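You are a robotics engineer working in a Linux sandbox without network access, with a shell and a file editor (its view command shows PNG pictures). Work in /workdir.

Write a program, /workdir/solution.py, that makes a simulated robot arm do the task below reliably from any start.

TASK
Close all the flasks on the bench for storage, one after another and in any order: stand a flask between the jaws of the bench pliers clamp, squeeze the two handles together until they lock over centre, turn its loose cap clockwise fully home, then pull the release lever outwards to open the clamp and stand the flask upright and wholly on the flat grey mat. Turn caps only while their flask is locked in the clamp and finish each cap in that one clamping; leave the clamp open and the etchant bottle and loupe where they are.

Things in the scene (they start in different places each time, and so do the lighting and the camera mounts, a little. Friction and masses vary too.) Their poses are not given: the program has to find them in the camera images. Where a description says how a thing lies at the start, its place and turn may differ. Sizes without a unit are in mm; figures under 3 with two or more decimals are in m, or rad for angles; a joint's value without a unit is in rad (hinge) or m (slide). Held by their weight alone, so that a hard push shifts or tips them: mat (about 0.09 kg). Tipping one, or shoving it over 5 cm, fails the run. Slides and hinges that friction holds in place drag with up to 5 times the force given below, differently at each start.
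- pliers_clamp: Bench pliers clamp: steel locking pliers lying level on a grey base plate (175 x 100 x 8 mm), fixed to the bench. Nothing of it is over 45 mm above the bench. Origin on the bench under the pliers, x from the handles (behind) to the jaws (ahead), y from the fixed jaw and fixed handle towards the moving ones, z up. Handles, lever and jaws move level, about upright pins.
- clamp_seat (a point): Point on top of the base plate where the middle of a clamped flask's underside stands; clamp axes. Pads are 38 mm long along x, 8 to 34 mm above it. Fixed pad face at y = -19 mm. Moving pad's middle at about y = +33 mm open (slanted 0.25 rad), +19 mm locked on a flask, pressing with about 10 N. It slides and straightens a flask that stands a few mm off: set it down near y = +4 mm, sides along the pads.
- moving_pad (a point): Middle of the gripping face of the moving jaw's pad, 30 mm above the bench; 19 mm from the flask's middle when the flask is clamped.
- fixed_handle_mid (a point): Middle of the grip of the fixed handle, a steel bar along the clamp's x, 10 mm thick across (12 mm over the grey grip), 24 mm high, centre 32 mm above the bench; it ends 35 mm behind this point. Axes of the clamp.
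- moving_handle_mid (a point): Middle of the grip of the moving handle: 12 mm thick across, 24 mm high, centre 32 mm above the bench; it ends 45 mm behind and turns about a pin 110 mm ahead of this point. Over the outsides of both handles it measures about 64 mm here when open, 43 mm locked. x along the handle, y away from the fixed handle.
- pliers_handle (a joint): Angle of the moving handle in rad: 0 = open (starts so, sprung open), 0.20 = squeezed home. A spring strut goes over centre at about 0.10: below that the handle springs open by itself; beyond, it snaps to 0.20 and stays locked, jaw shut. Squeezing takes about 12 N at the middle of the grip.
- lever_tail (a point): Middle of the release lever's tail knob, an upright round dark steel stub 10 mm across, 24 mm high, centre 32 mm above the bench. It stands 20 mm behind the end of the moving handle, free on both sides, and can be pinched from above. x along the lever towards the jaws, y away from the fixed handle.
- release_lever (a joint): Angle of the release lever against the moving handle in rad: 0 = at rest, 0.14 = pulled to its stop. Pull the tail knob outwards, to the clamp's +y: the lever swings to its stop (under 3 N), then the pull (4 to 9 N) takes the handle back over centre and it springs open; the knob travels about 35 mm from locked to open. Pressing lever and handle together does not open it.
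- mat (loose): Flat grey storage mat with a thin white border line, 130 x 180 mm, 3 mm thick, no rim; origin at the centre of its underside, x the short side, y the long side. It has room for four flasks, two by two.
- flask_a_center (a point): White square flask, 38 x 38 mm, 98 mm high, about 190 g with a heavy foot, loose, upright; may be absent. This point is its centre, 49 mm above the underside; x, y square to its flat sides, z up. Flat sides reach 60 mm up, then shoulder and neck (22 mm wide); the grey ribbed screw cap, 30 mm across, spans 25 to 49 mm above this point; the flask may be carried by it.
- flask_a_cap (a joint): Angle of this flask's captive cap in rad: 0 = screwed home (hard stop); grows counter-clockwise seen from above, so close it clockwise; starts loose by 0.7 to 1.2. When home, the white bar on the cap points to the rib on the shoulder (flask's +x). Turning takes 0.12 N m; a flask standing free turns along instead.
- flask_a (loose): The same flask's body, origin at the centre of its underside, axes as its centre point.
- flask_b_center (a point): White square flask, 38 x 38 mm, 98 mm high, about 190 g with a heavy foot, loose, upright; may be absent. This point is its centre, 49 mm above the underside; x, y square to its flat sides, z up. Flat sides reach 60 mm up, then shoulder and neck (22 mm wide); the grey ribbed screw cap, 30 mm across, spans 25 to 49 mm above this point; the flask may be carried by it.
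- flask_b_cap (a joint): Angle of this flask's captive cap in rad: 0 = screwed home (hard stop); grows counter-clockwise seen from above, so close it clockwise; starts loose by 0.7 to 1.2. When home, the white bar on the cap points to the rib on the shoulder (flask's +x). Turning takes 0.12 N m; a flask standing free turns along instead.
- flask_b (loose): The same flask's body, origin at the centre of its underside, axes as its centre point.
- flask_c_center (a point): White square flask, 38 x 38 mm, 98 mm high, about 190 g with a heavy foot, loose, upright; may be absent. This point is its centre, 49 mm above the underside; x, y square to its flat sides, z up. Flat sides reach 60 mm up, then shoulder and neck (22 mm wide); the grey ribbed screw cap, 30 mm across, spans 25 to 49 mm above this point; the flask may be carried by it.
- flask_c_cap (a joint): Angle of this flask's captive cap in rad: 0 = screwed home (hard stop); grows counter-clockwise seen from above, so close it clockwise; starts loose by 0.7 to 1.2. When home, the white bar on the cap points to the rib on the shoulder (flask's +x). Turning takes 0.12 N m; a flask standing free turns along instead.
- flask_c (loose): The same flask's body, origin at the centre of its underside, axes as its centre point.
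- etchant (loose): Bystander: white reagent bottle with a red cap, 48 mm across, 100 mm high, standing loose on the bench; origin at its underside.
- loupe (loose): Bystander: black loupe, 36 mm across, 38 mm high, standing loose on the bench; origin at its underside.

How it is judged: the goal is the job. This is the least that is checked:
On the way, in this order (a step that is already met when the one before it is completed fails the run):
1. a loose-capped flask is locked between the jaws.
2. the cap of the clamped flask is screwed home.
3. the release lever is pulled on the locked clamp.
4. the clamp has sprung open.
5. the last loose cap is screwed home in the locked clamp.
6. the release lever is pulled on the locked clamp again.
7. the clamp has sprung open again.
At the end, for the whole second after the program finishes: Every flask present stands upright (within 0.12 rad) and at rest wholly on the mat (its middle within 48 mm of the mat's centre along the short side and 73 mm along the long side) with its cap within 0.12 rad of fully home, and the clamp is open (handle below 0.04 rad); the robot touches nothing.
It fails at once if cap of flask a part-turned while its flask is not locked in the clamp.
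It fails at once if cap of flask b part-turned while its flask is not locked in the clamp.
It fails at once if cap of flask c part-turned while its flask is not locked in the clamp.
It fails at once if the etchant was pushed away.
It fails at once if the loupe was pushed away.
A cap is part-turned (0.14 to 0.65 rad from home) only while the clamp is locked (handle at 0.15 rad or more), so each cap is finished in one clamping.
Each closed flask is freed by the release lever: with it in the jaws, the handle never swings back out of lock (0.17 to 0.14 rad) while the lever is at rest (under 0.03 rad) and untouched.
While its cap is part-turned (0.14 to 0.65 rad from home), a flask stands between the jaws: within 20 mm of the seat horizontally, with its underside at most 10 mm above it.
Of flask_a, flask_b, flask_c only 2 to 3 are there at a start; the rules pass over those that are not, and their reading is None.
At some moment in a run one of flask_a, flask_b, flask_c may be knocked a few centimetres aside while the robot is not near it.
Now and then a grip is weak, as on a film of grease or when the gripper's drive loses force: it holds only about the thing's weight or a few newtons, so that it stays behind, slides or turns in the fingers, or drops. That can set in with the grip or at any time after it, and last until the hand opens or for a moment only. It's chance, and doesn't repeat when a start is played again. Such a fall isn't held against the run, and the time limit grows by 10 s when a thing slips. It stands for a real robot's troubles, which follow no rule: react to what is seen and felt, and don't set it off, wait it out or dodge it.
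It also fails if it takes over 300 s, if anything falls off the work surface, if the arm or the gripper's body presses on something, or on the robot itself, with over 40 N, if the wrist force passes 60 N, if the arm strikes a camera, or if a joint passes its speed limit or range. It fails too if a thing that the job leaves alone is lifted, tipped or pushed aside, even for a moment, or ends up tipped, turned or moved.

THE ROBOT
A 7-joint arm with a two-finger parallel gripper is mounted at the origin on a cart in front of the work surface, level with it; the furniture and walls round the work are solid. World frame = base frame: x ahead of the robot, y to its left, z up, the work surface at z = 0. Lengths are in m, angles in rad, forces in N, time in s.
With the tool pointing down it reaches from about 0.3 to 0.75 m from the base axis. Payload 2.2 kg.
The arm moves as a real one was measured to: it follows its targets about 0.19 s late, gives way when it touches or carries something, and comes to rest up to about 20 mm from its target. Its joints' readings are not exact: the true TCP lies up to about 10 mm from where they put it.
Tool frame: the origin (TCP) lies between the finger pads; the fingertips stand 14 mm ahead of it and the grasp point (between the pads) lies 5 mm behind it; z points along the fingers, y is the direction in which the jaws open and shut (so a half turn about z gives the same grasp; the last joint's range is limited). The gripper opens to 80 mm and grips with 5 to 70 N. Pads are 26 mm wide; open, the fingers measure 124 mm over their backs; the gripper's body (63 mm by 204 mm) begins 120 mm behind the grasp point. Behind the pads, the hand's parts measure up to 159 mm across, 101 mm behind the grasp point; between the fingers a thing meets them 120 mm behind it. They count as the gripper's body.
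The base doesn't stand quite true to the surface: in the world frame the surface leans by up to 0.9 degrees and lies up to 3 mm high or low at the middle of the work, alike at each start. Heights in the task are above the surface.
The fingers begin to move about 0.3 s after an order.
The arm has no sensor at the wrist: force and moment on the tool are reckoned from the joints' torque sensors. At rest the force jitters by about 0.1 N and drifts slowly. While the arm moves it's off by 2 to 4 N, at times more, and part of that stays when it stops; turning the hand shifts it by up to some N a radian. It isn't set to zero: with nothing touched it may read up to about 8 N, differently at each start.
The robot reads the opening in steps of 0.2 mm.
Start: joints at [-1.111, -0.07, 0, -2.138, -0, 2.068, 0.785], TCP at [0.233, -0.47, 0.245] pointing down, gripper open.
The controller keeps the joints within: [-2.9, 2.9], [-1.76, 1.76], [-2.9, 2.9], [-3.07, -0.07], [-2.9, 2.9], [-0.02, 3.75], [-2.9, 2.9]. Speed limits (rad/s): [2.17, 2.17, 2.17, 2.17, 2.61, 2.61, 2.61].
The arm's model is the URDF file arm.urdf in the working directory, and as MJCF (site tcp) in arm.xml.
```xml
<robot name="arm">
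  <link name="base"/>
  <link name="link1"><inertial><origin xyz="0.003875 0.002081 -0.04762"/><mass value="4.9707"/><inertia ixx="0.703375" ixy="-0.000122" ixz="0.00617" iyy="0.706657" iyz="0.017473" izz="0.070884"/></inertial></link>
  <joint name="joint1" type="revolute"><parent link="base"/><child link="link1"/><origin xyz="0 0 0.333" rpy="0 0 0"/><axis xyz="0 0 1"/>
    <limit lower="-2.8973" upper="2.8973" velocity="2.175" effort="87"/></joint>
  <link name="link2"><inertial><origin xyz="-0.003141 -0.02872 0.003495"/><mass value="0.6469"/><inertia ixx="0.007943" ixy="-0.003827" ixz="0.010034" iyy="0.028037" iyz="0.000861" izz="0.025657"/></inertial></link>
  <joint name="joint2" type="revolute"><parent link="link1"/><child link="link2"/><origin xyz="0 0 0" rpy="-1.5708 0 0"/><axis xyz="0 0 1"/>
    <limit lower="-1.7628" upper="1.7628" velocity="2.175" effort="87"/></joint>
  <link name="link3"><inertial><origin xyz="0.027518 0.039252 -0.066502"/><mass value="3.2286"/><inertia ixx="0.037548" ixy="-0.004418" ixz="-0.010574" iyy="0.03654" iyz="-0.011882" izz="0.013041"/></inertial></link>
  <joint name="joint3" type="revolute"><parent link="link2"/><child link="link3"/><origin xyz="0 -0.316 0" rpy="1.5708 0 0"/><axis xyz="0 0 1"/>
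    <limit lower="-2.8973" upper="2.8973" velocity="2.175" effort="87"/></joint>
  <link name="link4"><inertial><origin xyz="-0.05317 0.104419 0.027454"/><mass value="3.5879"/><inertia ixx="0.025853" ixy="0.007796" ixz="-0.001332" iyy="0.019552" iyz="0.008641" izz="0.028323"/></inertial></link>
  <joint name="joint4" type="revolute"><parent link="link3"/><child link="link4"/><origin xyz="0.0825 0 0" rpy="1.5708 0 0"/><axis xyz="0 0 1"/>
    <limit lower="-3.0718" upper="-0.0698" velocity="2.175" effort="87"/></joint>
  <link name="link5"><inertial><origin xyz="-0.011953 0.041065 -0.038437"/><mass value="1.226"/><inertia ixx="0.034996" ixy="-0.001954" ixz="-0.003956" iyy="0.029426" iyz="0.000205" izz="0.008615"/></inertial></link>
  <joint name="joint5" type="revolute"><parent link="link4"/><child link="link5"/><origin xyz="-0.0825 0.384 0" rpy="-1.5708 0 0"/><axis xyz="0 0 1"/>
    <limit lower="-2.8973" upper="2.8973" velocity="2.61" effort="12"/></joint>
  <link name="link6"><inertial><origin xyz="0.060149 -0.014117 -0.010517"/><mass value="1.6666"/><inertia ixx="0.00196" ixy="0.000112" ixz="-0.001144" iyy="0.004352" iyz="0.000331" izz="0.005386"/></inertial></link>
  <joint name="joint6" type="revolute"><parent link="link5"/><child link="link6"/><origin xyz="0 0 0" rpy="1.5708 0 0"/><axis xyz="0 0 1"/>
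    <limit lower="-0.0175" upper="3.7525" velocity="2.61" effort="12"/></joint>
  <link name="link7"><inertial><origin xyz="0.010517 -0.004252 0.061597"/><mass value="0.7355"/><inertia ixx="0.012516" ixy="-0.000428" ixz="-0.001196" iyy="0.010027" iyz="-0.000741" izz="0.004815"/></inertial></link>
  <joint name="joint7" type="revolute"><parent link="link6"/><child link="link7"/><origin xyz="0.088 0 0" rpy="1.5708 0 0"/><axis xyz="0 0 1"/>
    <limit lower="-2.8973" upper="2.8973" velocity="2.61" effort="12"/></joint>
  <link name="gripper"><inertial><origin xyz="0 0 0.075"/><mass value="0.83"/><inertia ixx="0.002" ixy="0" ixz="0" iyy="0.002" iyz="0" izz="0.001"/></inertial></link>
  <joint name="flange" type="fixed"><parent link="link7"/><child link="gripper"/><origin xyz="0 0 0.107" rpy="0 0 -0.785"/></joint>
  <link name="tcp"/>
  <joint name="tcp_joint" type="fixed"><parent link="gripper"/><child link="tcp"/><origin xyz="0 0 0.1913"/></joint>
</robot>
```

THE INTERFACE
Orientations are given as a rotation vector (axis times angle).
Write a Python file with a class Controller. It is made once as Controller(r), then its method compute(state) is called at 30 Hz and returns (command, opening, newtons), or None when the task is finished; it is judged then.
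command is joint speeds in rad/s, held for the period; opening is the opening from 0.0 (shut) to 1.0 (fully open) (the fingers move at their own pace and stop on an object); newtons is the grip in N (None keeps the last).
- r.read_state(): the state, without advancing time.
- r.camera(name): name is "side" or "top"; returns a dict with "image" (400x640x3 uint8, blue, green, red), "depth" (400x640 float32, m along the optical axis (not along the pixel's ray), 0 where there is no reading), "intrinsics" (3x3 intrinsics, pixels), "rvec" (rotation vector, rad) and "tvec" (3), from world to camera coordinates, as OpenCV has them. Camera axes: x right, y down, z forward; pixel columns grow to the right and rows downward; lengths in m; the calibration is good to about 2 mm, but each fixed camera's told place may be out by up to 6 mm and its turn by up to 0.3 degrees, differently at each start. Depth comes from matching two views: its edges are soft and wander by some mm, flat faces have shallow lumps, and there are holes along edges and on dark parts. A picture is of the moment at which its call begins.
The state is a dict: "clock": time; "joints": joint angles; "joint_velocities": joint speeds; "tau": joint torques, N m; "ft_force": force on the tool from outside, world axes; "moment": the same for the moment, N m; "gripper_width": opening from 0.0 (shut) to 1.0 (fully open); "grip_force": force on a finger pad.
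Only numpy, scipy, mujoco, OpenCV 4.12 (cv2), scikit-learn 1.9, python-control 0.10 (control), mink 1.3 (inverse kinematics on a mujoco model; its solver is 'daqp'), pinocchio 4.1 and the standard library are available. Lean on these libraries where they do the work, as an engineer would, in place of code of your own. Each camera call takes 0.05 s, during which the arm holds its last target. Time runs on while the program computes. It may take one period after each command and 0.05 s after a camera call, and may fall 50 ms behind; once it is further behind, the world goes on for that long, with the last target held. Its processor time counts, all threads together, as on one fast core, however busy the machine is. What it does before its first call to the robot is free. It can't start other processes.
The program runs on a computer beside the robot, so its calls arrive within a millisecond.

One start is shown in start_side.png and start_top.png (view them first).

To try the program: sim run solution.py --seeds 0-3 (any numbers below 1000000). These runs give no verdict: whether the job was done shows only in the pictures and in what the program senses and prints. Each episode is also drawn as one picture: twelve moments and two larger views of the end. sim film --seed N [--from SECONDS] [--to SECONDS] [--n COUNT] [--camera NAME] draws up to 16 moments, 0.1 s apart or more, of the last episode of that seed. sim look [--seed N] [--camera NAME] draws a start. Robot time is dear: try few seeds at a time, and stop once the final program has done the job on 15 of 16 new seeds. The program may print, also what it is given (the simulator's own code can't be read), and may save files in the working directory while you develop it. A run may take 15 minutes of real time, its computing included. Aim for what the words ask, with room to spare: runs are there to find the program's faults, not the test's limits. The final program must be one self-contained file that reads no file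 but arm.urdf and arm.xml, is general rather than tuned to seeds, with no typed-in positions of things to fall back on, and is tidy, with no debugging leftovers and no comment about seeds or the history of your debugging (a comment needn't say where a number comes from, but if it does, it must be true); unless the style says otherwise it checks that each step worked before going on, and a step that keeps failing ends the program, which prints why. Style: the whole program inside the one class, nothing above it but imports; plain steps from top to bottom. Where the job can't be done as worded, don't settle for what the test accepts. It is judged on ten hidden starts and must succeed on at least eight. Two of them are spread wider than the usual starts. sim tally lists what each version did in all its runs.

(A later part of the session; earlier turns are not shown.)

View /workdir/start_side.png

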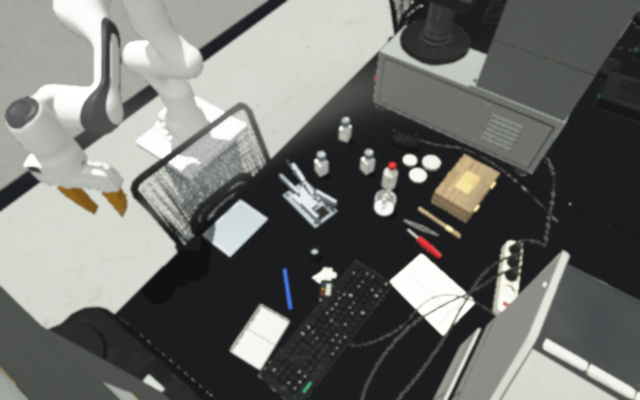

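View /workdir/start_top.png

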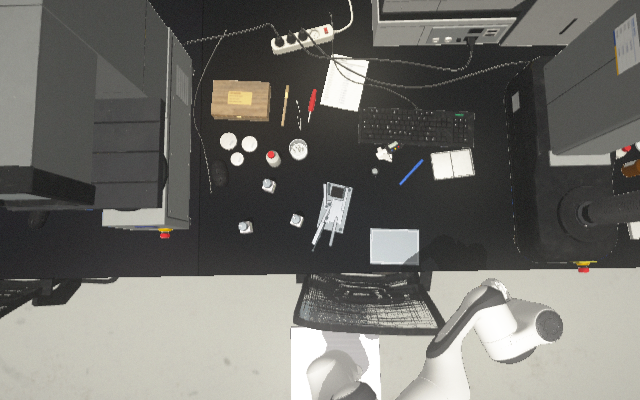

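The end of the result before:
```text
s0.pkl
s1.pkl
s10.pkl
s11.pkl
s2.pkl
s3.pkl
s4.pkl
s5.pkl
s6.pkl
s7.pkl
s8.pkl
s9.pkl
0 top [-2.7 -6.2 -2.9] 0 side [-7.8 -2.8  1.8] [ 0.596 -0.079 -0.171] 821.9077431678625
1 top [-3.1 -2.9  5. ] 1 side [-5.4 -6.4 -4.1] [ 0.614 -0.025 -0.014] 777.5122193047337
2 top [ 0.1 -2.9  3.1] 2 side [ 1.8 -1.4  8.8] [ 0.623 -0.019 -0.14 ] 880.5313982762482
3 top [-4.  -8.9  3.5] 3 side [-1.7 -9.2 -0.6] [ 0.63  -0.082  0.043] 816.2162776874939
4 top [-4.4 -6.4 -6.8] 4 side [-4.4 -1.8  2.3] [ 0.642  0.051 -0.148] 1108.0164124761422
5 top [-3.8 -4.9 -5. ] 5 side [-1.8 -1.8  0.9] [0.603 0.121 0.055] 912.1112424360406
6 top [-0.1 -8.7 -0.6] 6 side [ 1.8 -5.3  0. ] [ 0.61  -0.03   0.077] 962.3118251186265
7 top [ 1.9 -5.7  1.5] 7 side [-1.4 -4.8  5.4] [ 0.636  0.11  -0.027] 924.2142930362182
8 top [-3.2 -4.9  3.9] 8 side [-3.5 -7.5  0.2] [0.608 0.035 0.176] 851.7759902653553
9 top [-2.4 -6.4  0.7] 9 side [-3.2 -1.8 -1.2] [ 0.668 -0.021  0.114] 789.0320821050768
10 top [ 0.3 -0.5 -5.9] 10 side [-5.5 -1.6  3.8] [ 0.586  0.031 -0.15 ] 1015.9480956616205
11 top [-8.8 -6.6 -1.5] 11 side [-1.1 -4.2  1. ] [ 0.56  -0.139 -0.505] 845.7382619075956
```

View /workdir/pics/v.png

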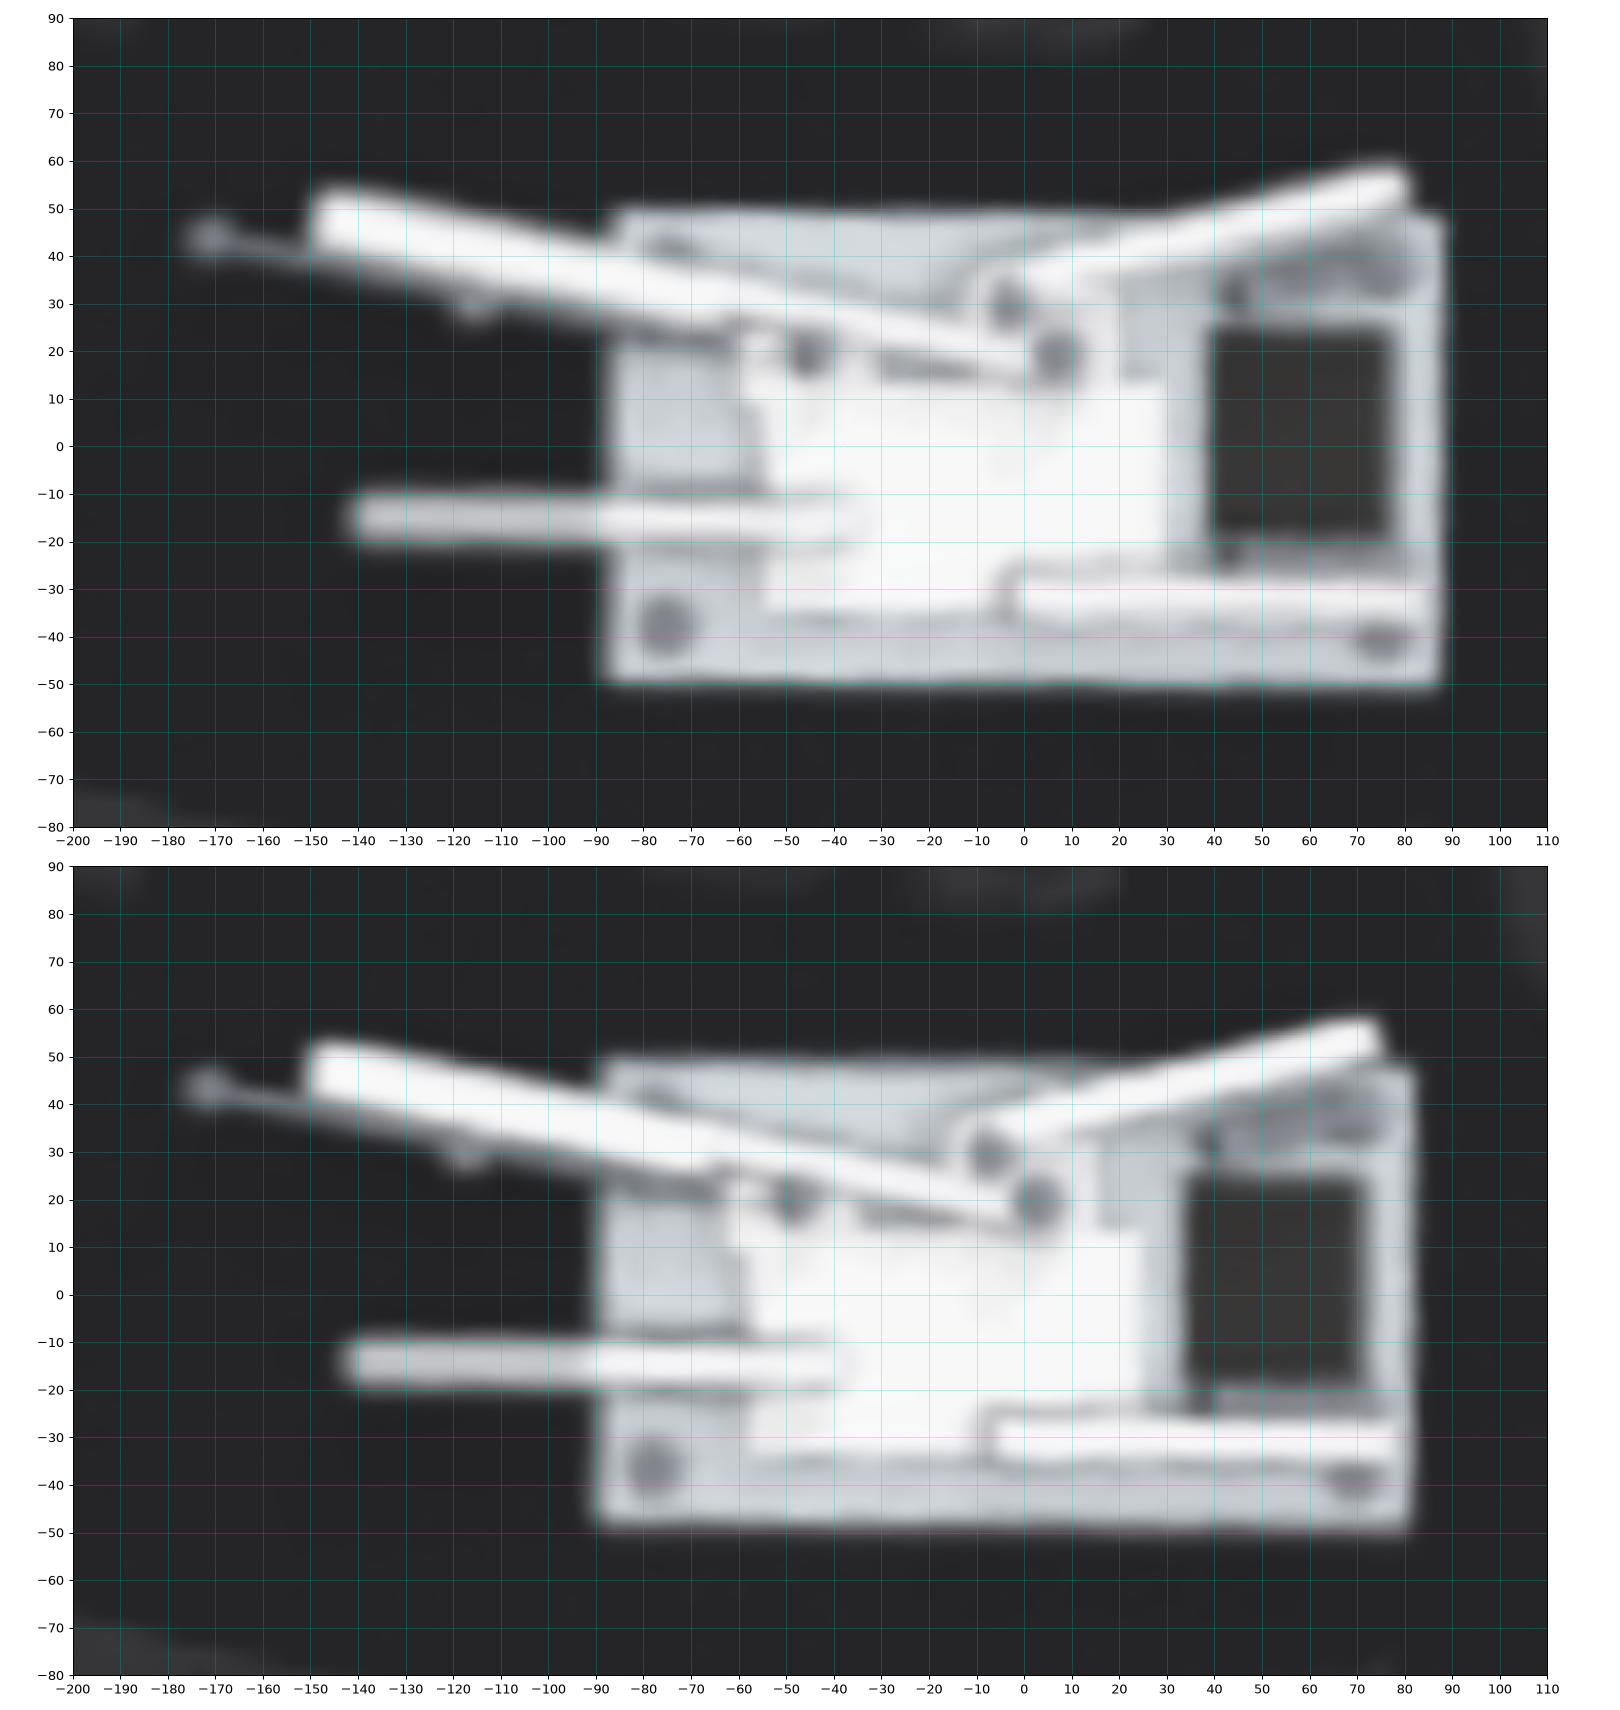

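```bash
cd /workdir; cat > dev/hm.py <<'E'
from v import *
d=pickle.load(open('data/s11.pkl','rb'))
fig,ax=plt.subplots(1,2,figsize=(22,9))
P=np.vstack([cloud(d[n][0]).reshape(-1,3) for n in('top','side')]);P=P[P[:,2]>-.05];P=P[np.argsort(P[:,2])]
s=ax[0].scatter(-P[:,1],P[:,0],c=P[:,2],s=2,vmin=0,vmax=.5,cmap='turbo');plt.colorbar(s);ax[0].axis([-.9,.9,-.1,1.1]);ax[0].grid()
ax[1].imshow(d['top'][0]['image'][60:330,150:520,::-1])
plt.tight_layout();plt.savefig('pics/v.png',dpi=80)
E
python3 dev/hm.py
```

View /workdir/pics/v.png

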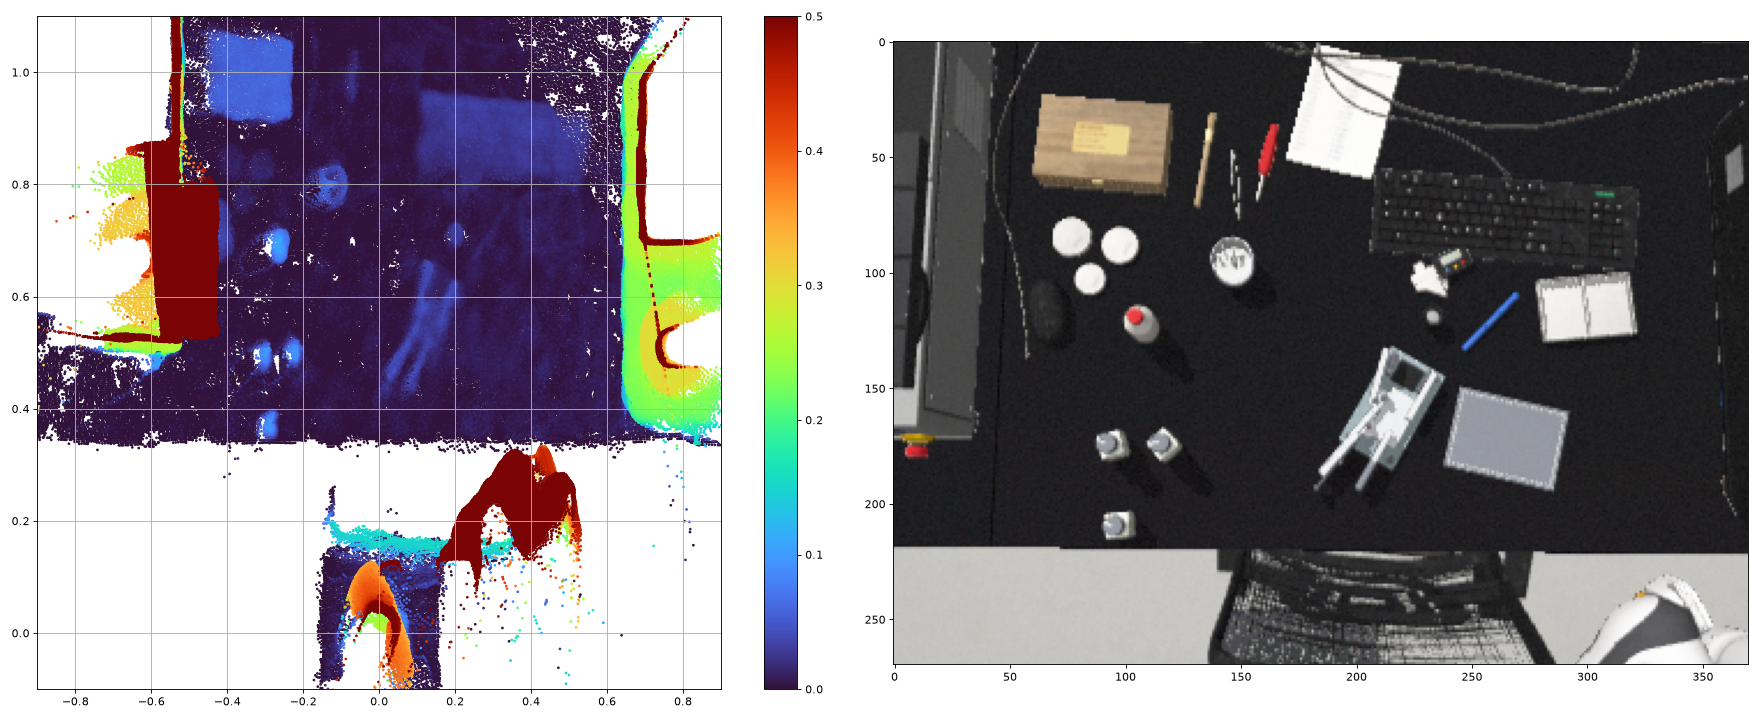

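```bash
cd /workdir; cat > dev/arm1.py <<'E'
import numpy as np, pickle, mujoco, mink
from scipy.spatial.transform import Rotation as Ro
class Controller:
    def __init__(s,r):
        s.r=r; s.m=mujoco.MjModel.from_xml_path('arm.xml'); s.c=mink.Configuration(s.m)
        s.t=mink.FrameTask('tcp','site',1,1); s.po=mink.PostureTask(s.m,cost=[0,0,.1,0,0,0,0]); s.po.set_target(np.zeros(7))
        s.g=s.run(); s.log=[]; s.pics=[]; s.o=1.; s.f=20
    def ik(s,p,yaw,q):
        R=Ro.from_euler('xz',[np.pi,yaw]).as_matrix()
        s.c.update(q); s.t.set_target(mink.SE3.from_rotation_and_translation(mink.SO3.from_matrix(R),np.array(p)))
        for _ in range(3): s.c.integrate_inplace(mink.solve_ik(s.c,[s.t,s.po],1,'daqp',1e-6),1)
        return s.c.q.copy()
    def compute(s,st):
        s.st=st
        q=next(s.g,None)
        if q is None:
            pickle.dump((s.log,s.pics),open('data/arm1.pkl','wb')); return None
        v=(q-s.q)*30; s.q=q; s.log.append(dict(st,cmd=q,o=s.o)); return v,s.o,s.f
    def move(s,p,T,hold=2,pic=True):
        p=np.array(p,float);n=int(T*30)
        for i in range(1,n+1):
            u=i/n;u=u**3*(10-15*u+6*u*u);x=s.p+(p-s.p)*u
            yield s.ik(x[:3],x[3],s.q)
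        s.p=p
        for i in range(int(hold*30)): yield s.q
        if pic: s.pics.append((s.st,s.r.camera('top'),s.r.camera('side')))
    def run(s):
        s.q=s.st['joints'].copy(); s.c.update(s.q);T=s.c.get_transform_frame_to_world('tcp','site');R=T.rotation().as_matrix()
        s.p=np.r_[T.translation(),np.arctan2(R[1,0],R[0,0])];print(s.p,R)
        yield from s.move([.45,-.3,.2,0],2)
        yield from s.move([.47,-.25,.06,0],1.5)
        yield from s.move([.67,-.025,.12,0],2)
        yield from s.move([.67,-.025,.08,0],1)
        s.o=0
        yield from s.move([.67,-.02,.08,0],.5)
        yield from s.move([.67,-.02,.08,-1.2],3)
        s.o=.5
        yield from s.move([.67,-.02,.08,-.8],1)
        s.o=1
        yield from s.move([.5,0,.08,0],1.5)
        yield from s.move([.42,.1,.1,.8],1.5)
        yield from s.move([.42,.1,.03,.8],3)
E
sim run dev/arm1.py --seeds 1
cat > dev/pl.py <<'E'
from v import *
import mujoco
m=mujoco.MjModel.from_xml_path('arm.xml');D=mujoco.MjData(m)
def fk(q):
    D.qpos[:]=q;mujoco.mj_kinematics(m,D);return D.site_xpos[0].copy(),D.site_xmat[0].reshape(3,3).copy()
if __name__=='__main__':
  log,pics=pickle.load(open('data/arm1.pkl','rb'))
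  g=lambda k:np.array([l[k] for l in log]);t=g('clock')
  fig,ax=plt.subplots(6,1,figsize=(20,18))
  ax[0].plot(t,g('cmd')-g('joints'));ax[0].set_ylim(-.04,.04);ax[0].legend('1234567')
  ax[1].plot(t[6:],[1e3*(fk(a)[0]-fk(b)[0]) for a,b in zip(g('joints')[6:],g('cmd'))])
  ax[2].plot(t,g('ft_force'));ax[3].plot(t,g('moment'));ax[4].plot(t,g('tau')[:,6]);ax[4].plot(t,g('moment')[:,2]);ax[5].plot(t,g('gripper_width'),t,g('o'),t,g('grip_force')/20)
  for a in ax:a.grid()
  plt.tight_layout();plt.savefig('pics/v.png',dpi=80)
  from rect import proj
  T=[]
  for st,top,side in pics:
    p,R=fk(st['joints']);u=proj(side,p);c=u.astype(int)
    im=cv2.resize(side['image'][c[1]-50:c[1]+25,c[0]-37:c[0]+38],None,fx=5,fy=5,interpolation=cv2.INTER_CUBIC)
    for sg in(-1,1):
      for x in(-1,1):
        cv2.circle(im,tuple(((proj(side,p+R@[.013*x,sg*.04*st['gripper_width'],.014])-c+[37.5,50.5])*5).astype(int).tolist()),2,(0,255,0),-1)
    T.append(im)
  cv2.imwrite('pics/w.png',np.vstack([np.hstack(T[:5]),np.hstack(T[5:])]))
E
python3 dev/pl.py
```

View /workdir/pics/v.png

View /workdir/pics/w.png

```text
seed 1: ran (39.3 s)
  peaks (forces smoothed over 0.04 s; joint_speed as a share of its limit): {'wrist_N': 0.84, 'joint_speed': 0.37}
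  printed:
    [ 0.23183733 -0.46816002  0.24008203 -1.11099415] [[ 4.43746131e-01 -8.96140347e-01 -4.67432094e-03]
     [-8.96090412e-01 -4.43770749e-01  9.46022376e-03]
     [-1.05520151e-02 -9.32351624e-06 -9.99944326e-01]]
seed 1 drawn, picture: /workdir/pics/film_13_1.png
1 run
```

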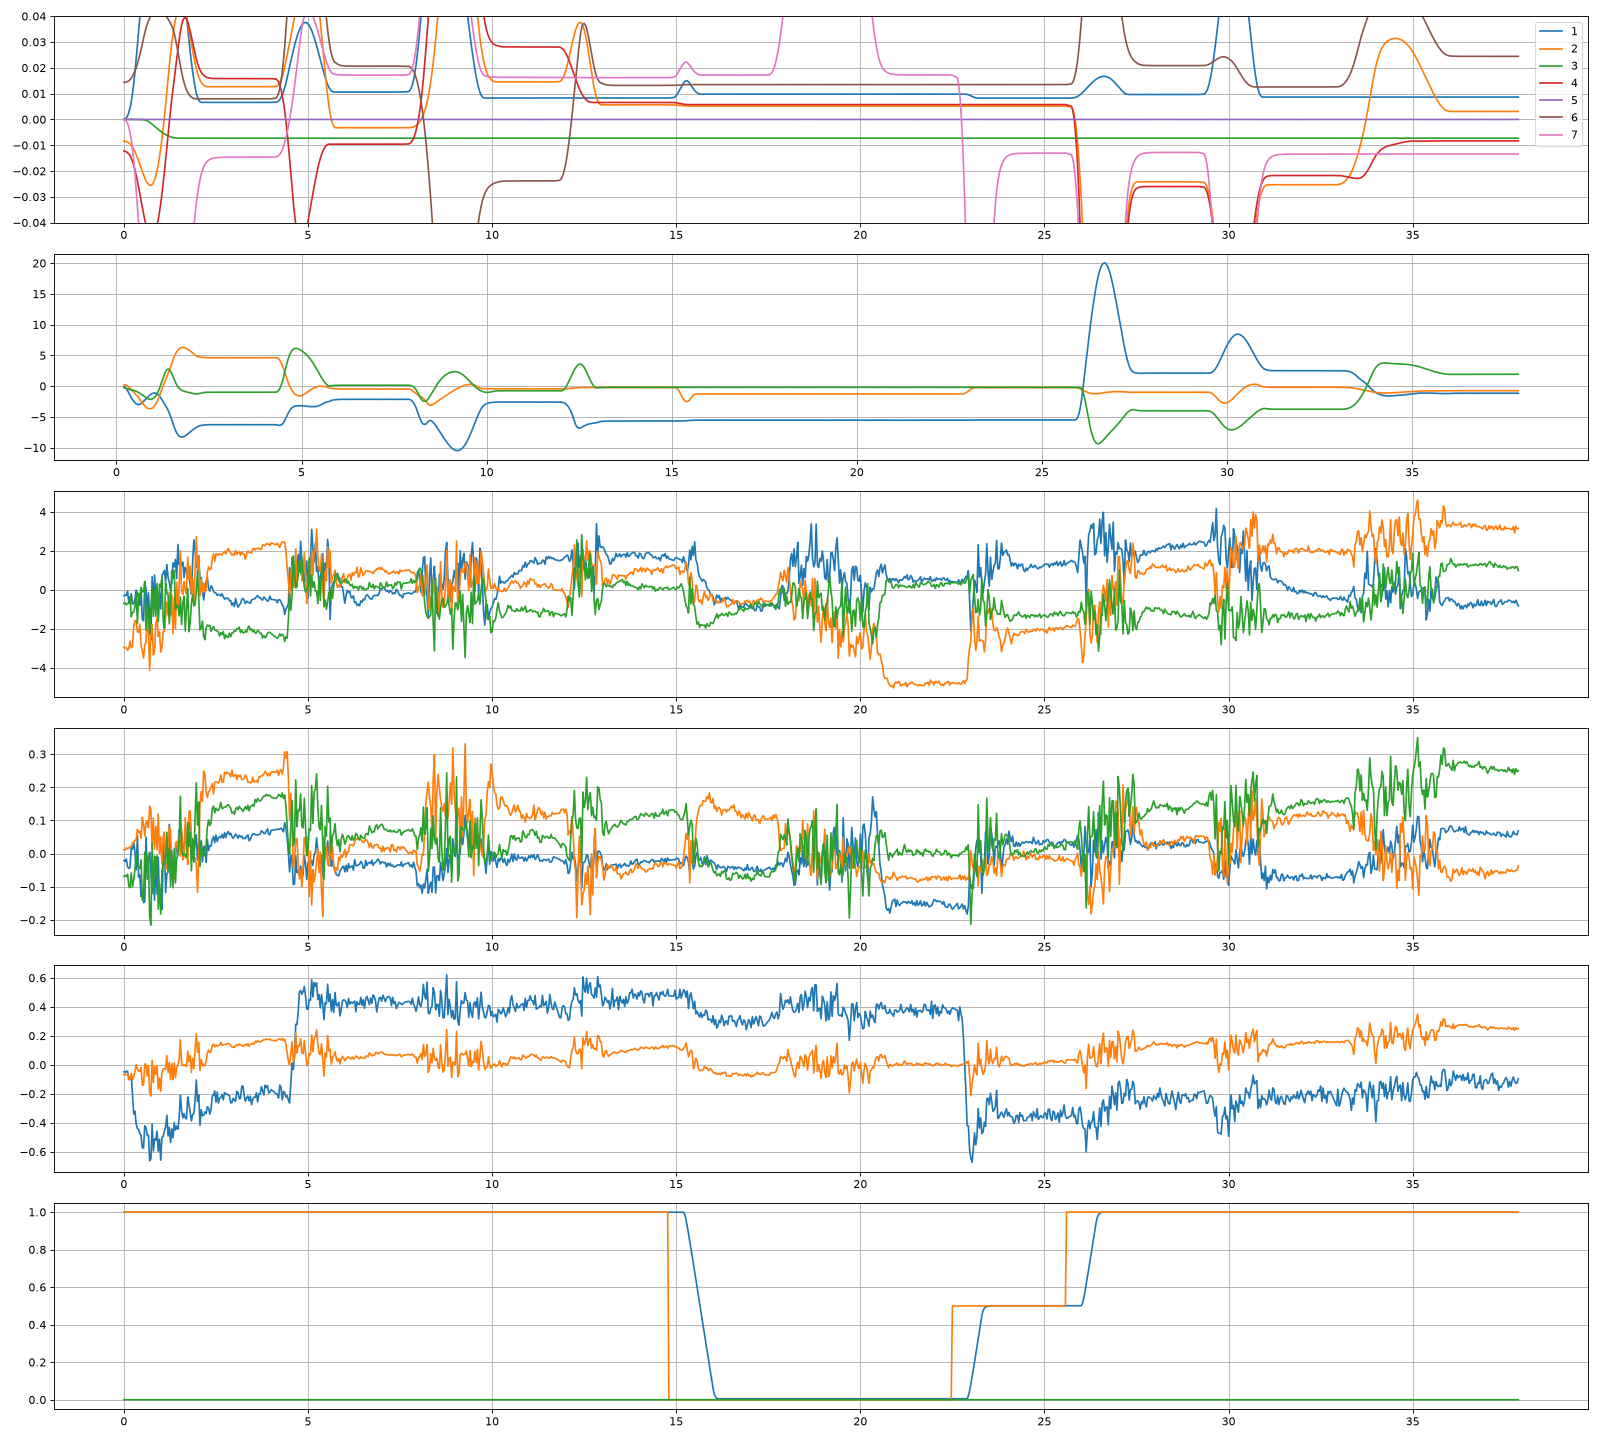

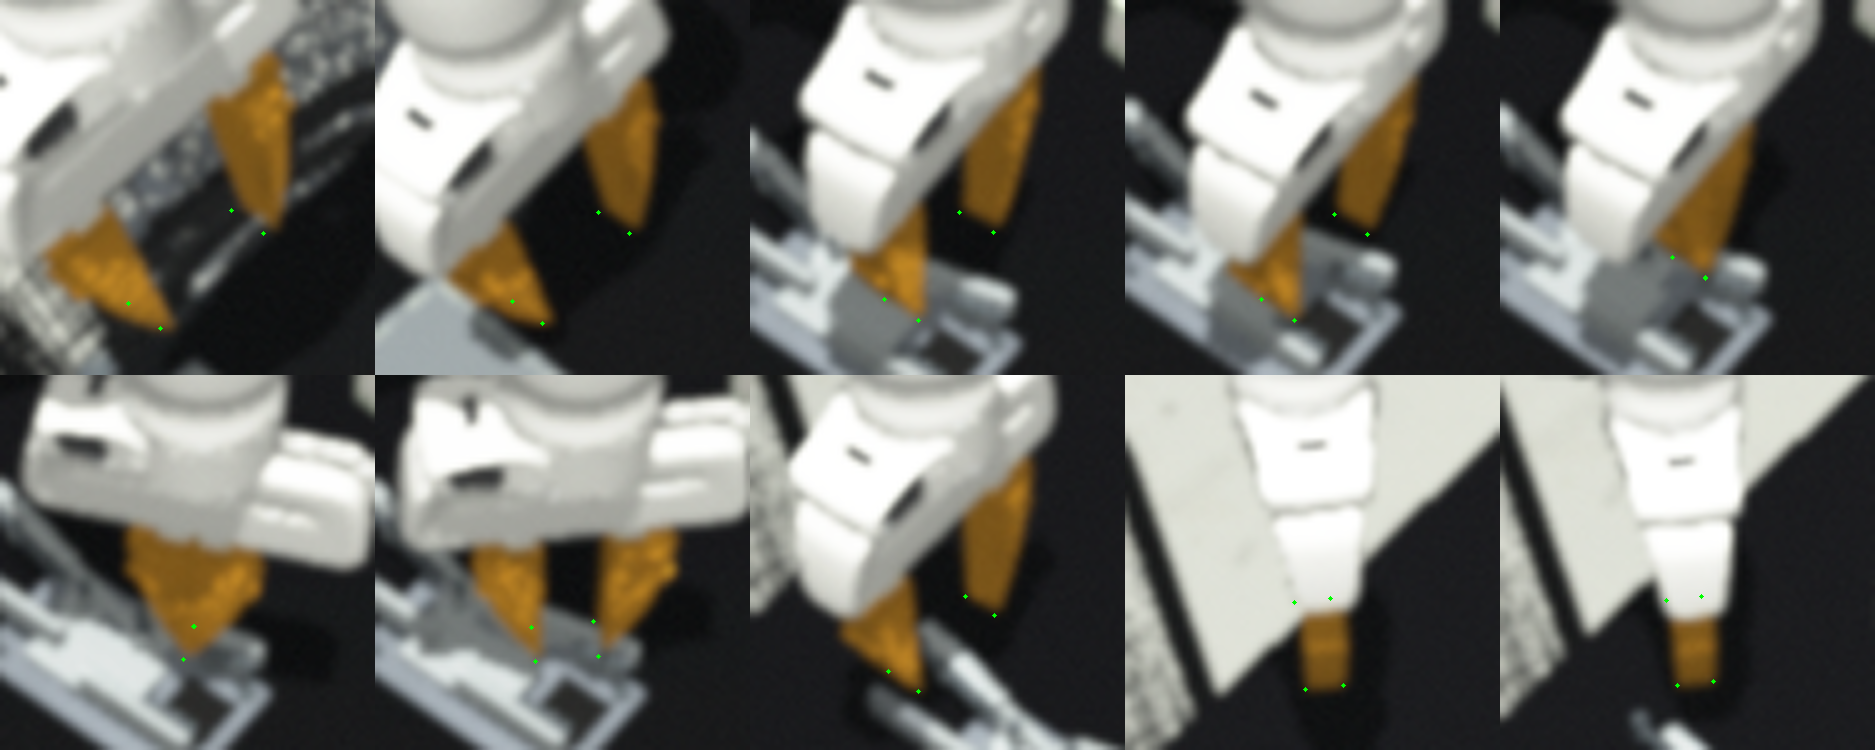

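```bash
cd /workdir; cat > dev/ident.py <<'E'
from pl import *
log,pics=pickle.load(open('data/arm1.pkl','rb'))
g=lambda k:np.array([l[k] for l in log]);t=g('clock');q=g('joints');cmd=g('cmd');v=np.gradient(q,t,axis=0);a=np.gradient(v,t,axis=0)
print('noise',q[100:120].std(0))
Kq=np.diag([40,30,50,25,35,25,10.]);Kx=np.diag([750]*3+[15]*3);Dq=np.diag([4,6,5,5,3,2,1.]);Dx=np.diag([37]*3+[2]*3)
best=[]
for kx in(400,750,1000):
 for dl in(.033,.05,.067,.083,.1,.117,.133):
  Kx=np.diag([kx]*3+[15]*3)
  c=np.array([np.interp(t-dl,t,cmd[:,j]) for j in range(7)]).T;F=[];E=[]
  for i in range(len(t)):
    D.qpos[:]=q[i];D.qvel[:]=0;mujoco.mj_forward(m,D);J=np.zeros((6,7));mujoco.mj_jacSite(m,D,J[:3],J[3:],0);Ma=np.zeros(7);mujoco.mj_mulM(m,D,Ma,a[i])
    u=(Kq+J.T@Kx@J)@(c[i]-q[i])-(Dq+J.T@Dx@J)@v[i];F.append(u-Ma);E.append(log[i]['tau']-D.qfrc_bias-u)
  F=np.array(F);r=[];fr=[]
  for j in(0,1,3,5,6):
    k=abs(v[:,j])>.02;M=np.c_[np.sign(v[k,j]),v[k,j],v[k,j]*0+1];x=np.linalg.lstsq(M,F[k,j])[0];r.append((F[k,j]-M@x).std());fr.append(x)
  print(kx,dl,np.round(r,3),np.std(E,0).round(2));best.append((sum(r),F,np.round(fr,2),kx,dl))
_,F,fr,kx,dl=min(best,key=lambda b:b[0]);print(kx,dl,fr)
fig,ax=plt.subplots(2,4,figsize=(20,9))
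for j in range(7):ax.flat[j].plot(v[:,j],F[:,j],'.-')
plt.tight_layout();plt.savefig('pics/v.png',dpi=70)
P=cloud(pics[0][1]).reshape(-1,3);P=np.vstack([P,cloud(pics[0][2]).reshape(-1,3)])
for z in np.arange(.1,1,.1):
    k=(P[:,0]>.4)&(P[:,0]<.8)&(P[:,1]>.33)&(abs(P[:,2]-z-.05)<.04)
    if k.sum()>9:print(round(z+.05,2),np.percentile(P[k,1],2).round(3))
E
python3 dev/ident.py
```

View /workdir/pics/v.png

```text
noise [5.54562987e-06 5.93042926e-06 7.34207963e-06 7.32557884e-06
 7.02019151e-06 7.00593377e-06 6.79766301e-06]
400 0.033 [0.698 0.966 0.871 0.77  0.29 ] [1.84 0.79 1.56 1.14 0.31 0.5  0.49]
400 0.05 [0.488 0.754 0.687 0.69  0.213] [1.65 0.75 1.44 0.98 0.25 0.46 0.38]
400 0.067 [0.285 0.547 0.531 0.611 0.135] [1.5  0.72 1.35 0.84 0.21 0.42 0.27]
400 0.083 [0.141 0.361 0.443 0.536 0.071] [1.4  0.72 1.29 0.74 0.17 0.39 0.18]
400 0.1 [0.119 0.214 0.428 0.459 0.009] [1.35 0.73 1.28 0.68 0.13 0.36 0.11]
400 0.117 [0.229 0.237 0.495 0.383 0.058] [1.36 0.77 1.31 0.68 0.12 0.34 0.13]
400 0.133 [0.352 0.394 0.603 0.314 0.113] [1.43 0.82 1.37 0.74 0.14 0.32 0.21]
750 0.033 [1.572 3.166 1.888 1.964 0.29 ] [3.25 1.68 2.95 2.68 0.82 1.39 0.49]
750 0.05 [1.272 2.763 1.553 1.812 0.213] [2.84 1.48 2.59 2.36 0.72 1.29 0.38]
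750 0.067 [0.985 2.363 1.233 1.662 0.135] [2.44 1.28 2.24 2.06 0.62 1.19 0.27]
750 0.083 [0.777 1.983 0.974 1.52  0.071] [2.09 1.11 1.94 1.77 0.53 1.1  0.18]
750 0.1 [0.588 1.584 0.747 1.371 0.009] [1.76 0.94 1.65 1.48 0.44 1.01 0.11]
750 0.117 [0.485 1.186 0.627 1.222 0.058] [1.49 0.79 1.42 1.21 0.35 0.92 0.13]
750 0.133 [0.452 0.826 0.639 1.086 0.113] [1.34 0.69 1.28 1.   0.28 0.84 0.21]
1000 0.033 [2.256 4.743 2.674 2.821 0.29 ] [4.4  2.5  4.14 3.88 1.21 2.07 0.49]
1000 0.05 [1.882 4.206 2.242 2.617 0.213] [3.86 2.22 3.65 3.48 1.08 1.93 0.38]
1000 0.067 [1.523 3.672 1.826 2.416 0.135] [3.33 1.94 3.16 3.08 0.94 1.79 0.27]
1000 0.083 [1.256 3.163 1.479 2.225 0.071] [2.83 1.68 2.71 2.71 0.82 1.66 0.18]
1000 0.1 [0.997 2.626 1.152 2.027 0.009] [2.34 1.41 2.26 2.32 0.69 1.53 0.11]
1000 0.117 [0.818 2.088 0.923 1.827 0.058] [1.88 1.15 1.84 1.95 0.56 1.4  0.13]
1000 0.133 [0.695 1.591 0.829 1.644 0.113] [1.54 0.93 1.51 1.62 0.44 1.28 0.21]
400 0.1 [[ 0.38  1.25  0.38]
 [ 0.87 -0.62 -0.78]
 [ 0.65  2.49  0.53]
 [ 0.7  -1.24  0.33]
 [ 0.37  0.26  0.01]]
0.15 0.521
0.25 0.523
0.35 0.514
0.45 0.459
0.55 0.428
0.65 0.538
0.75 0.527
0.85 0.527
```

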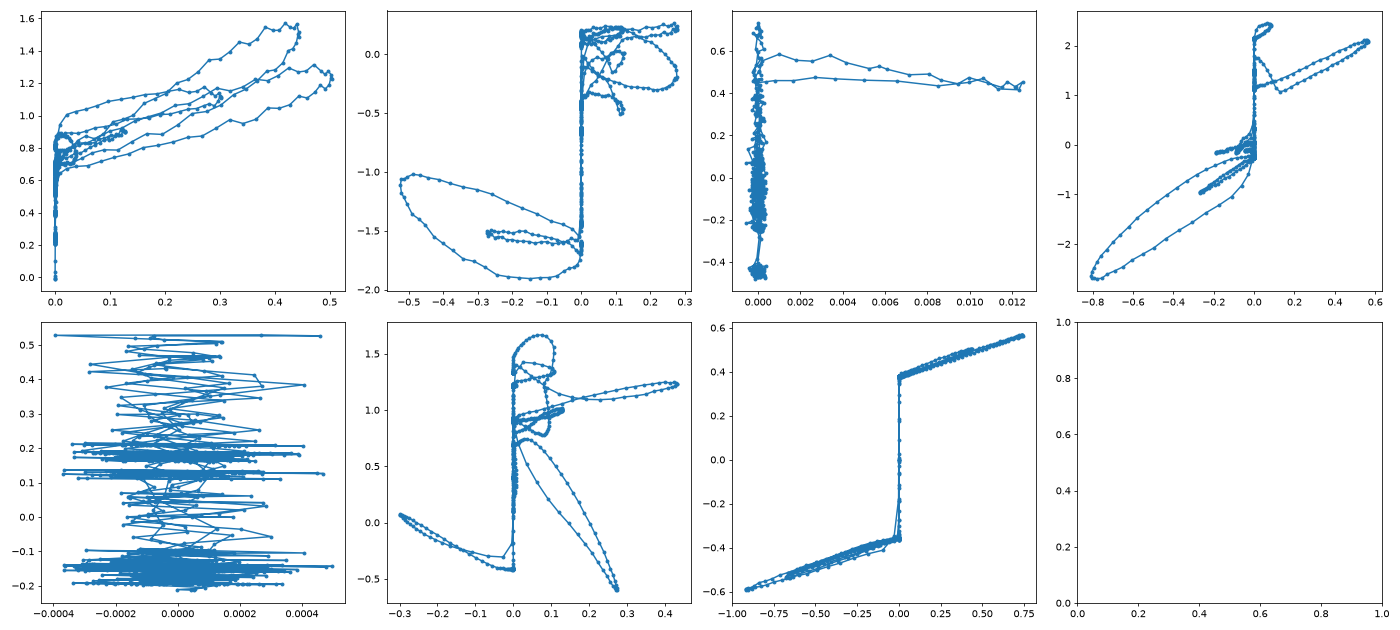

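```bash
cd /workdir; cat > dev/tune.py <<'E'
from pl import *
log,pics=pickle.load(open('data/arm1.pkl','rb'))
des=np.array([l['cmd'] for l in log])
M=mujoco.MjModel.from_xml_path('arm.xml');M.opt.gravity[:]=0;M.dof_frictionloss[:]=[.75,.87,.5,.8,.6,.6,.37];M.dof_solimp[:,:2]=.9999;M.dof_solref[:,0]=.005;M.opt.timestep=1/600;M.dof_damping[:]=[1.2,.5,1,1.5,.3,.3,.26]
Kq=np.diag([40,30,50,25,35,25,10.]);Kx=np.diag([400]*3+[15]*3);Dq=np.diag([4,6,5,5,3,2,1.]);Dx=np.diag([37]*3+[2]*3)
still=np.r_[False,abs(np.diff(des,axis=0)).max(1)<1e-7];ends=np.where(still[1:]&~still[:-1])[0]
def sim(kp,ki,ks,w=.001,dl=6):
    d=mujoco.MjData(M);d.qpos[:]=des[0];b=np.zeros(7);C=[des[0]]*4;E=[];J=np.zeros((6,7));L=[]
    for i in range(len(des)):
        e=des[max(i-dl-2,0):max(i-dl+2,1)].mean(0)-d.qpos;b+=(ki*e+ks*np.clip(e,-w,w))/30;C.append(des[i]+b+kp*e)
        for k in range(20):
            mujoco.mj_step1(M,d);mujoco.mj_jacSite(M,d,J[:3],J[3:],0);c=C[-4]+(C[-3]-C[-4])*k/20
            d.qfrc_applied[:]=(Kq+J.T@Kx@J)@(c-d.qpos)-(Dq+J.T@Dx@J)@d.qvel+J[2]*-1.5;mujoco.mj_step2(M,d)
        E.append(np.linalg.norm(fk(d.qpos)[0]-fk(des[i])[0])*1e3);L.append(np.linalg.norm(fk(d.qpos)[0]-fk(des[max(i-6,0)])[0])*1e3)
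    E=np.array(E);print(kp,ki,ks,w,dl,[(E[ends+k].mean().round(1).item(),E[ends+k].max().round(1).item()) for k in(6,12,20,30,55)],round(max(L),1))
for a in[(0,0,0),(0,2,0),(.5,3,0),(1,3,0),(1,5,0),(.5,3,5),(1,3,5),(1,4,5,.002),(1,3,10),(.7,3,10),(.7,3,15,.0005),(1,4,5,.001,5),(1.5,5,5)]:sim(*a)
E
python3 dev/tune.py
cat > dev/fing.py <<'E'
from pl import *
from rect import proj
from scipy.optimize import least_squares
from scipy.special import ndtr
log,pics=pickle.load(open('data/arm1.pkl','rb'))
def sd(poly,px):
    h=poly[cv2.convexHull(poly.astype('f4'),returnPoints=False)[:,0]];e=np.roll(h,-1,0)-h;n=np.c_[-e[:,1],e[:,0]];n/=np.linalg.norm(n,axis=1)[:,None]+1e-12
    return (px@n.T-(h*n).sum(1)).min(1)
ids=[1,2,3,5,6,7,9]
def res(x,show=False):
    out=[];T=[]
    for k,i in enumerate(ids):
        st,top,side=pics[i];p,R=fk(st['joints']);c=proj(side,p).astype(int)
        im=side['image'][c[1]-25:c[1]+25,c[0]-25:c[0]+25].astype(float);o=np.clip(im[...,2]-im[...,0],0,None);o=o/np.maximum(cv2.dilate(o,np.ones((5,5))),70)
        v,u=np.mgrid[c[1]-25:c[1]+25,c[0]-25:c[0]+25];px=np.c_[u.ravel(),v.ravel()];w=40*st['gripper_width']
        S=[sd(proj(side,p+np.array([[a*hw,sg*(w+t),z] for hw,th,z in((x[0],x[1],14),(x[2],x[3],-56)) for a in(-1,1) for t in(0,th)])@R.T/1e3)+x[5+2*k:7+2*k],px) for sg in(-1,1)]
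        mod=ndtr(np.max(S,0)/x[4]);near=np.min([np.linalg.norm(px-proj(side,p+R@[0,sg*w/1e3,.014]),axis=1) for sg in((-1,1) if i!=9 else (1,))],0)<9
        out.append((mod-o.ravel())*near);T.append(np.vstack([o,mod.reshape(50,50),.5+out[-1].reshape(50,50)]))
    if show:cv2.imwrite('pics/w.png',cv2.resize(np.hstack(T)*255,None,fx=5,fy=5,interpolation=0))
    return np.concatenate(out)
o=least_squares(res,np.r_[13,3,13,25,1,np.zeros(14)],diff_step=None);print(o.x.round(2));res(o.x,1)
E
python3 dev/fing.py
```

View /workdir/pics/w.png

```text
0 0 0 0.001 6 [(4.0, 5.5), (3.8, 5.2), (3.8, 5.2), (3.8, 5.2), (3.8, 5.2)] 12.4
0 2 0 0.001 6 [(3.1, 10.8), (3.0, 10.5), (2.6, 9.3), (1.5, 4.8), (0.7, 1.9)] 12.1
0.5 3 0 0.001 6 [(2.0, 6.1), (1.7, 6.1), (1.4, 4.6), (1.0, 2.9), (0.5, 1.4)] 9.8
1 3 0 0.001 6 [(1.3, 4.2), (1.2, 4.0), (1.1, 3.9), (0.9, 2.2), (0.4, 1.1)] 8.5
1 5 0 0.001 6 [(1.5, 4.9), (1.5, 5.4), (1.0, 3.7), (0.7, 2.0), (0.3, 0.5)] 10.4
0.5 3 5 0.001 6 [(2.0, 5.8), (1.7, 5.8), (1.4, 4.4), (1.0, 2.9), (0.5, 1.2)] 8.7
1 3 5 0.001 6 [(1.5, 4.4), (1.3, 4.3), (1.1, 4.1), (0.7, 1.9), (0.4, 0.8)] 9.8
1 4 5 0.002 6 [(1.8, 4.3), (1.5, 4.0), (1.2, 3.5), (1.0, 1.8), (0.3, 0.5)] 8.8
1 3 10 0.001 6 [(1.8, 4.8), (1.4, 4.5), (1.2, 4.1), (0.8, 2.0), (0.6, 1.2)] 8.6
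0.7 3 10 0.001 6 [(1.8, 5.0), (1.8, 5.0), (1.4, 4.3), (1.1, 2.6), (0.6, 1.1)] 8.7
0.7 3 15 0.0005 6 [(1.6, 4.9), (1.6, 5.0), (1.5, 4.5), (1.0, 2.5), (0.7, 1.1)] 8.5
1 4 5 0.001 5 [(1.9, 6.0), (1.7, 5.5), (1.2, 3.5), (0.7, 1.5), (0.5, 0.8)] 15.8
1.5 5 5 0.001 6 [(579.5, 1028.9), (427.9, 1608.2), (437.2, 1460.9), (333.7, 856.7), (574.9, 1568.9)] 1693.3
[13.31  2.54 14.79 34.64  1.22  1.71 -0.59  0.98 -1.26  0.71 -1.23  1.18
 -1.23  1.01 -1.43  0.55 -0.5   0.09 -0.45]
[ WARN:0@3.312] global loadsave.cpp:1063 imwrite_ Unsupported depth image for selected encoder is fallbacked to CV_8U.
```

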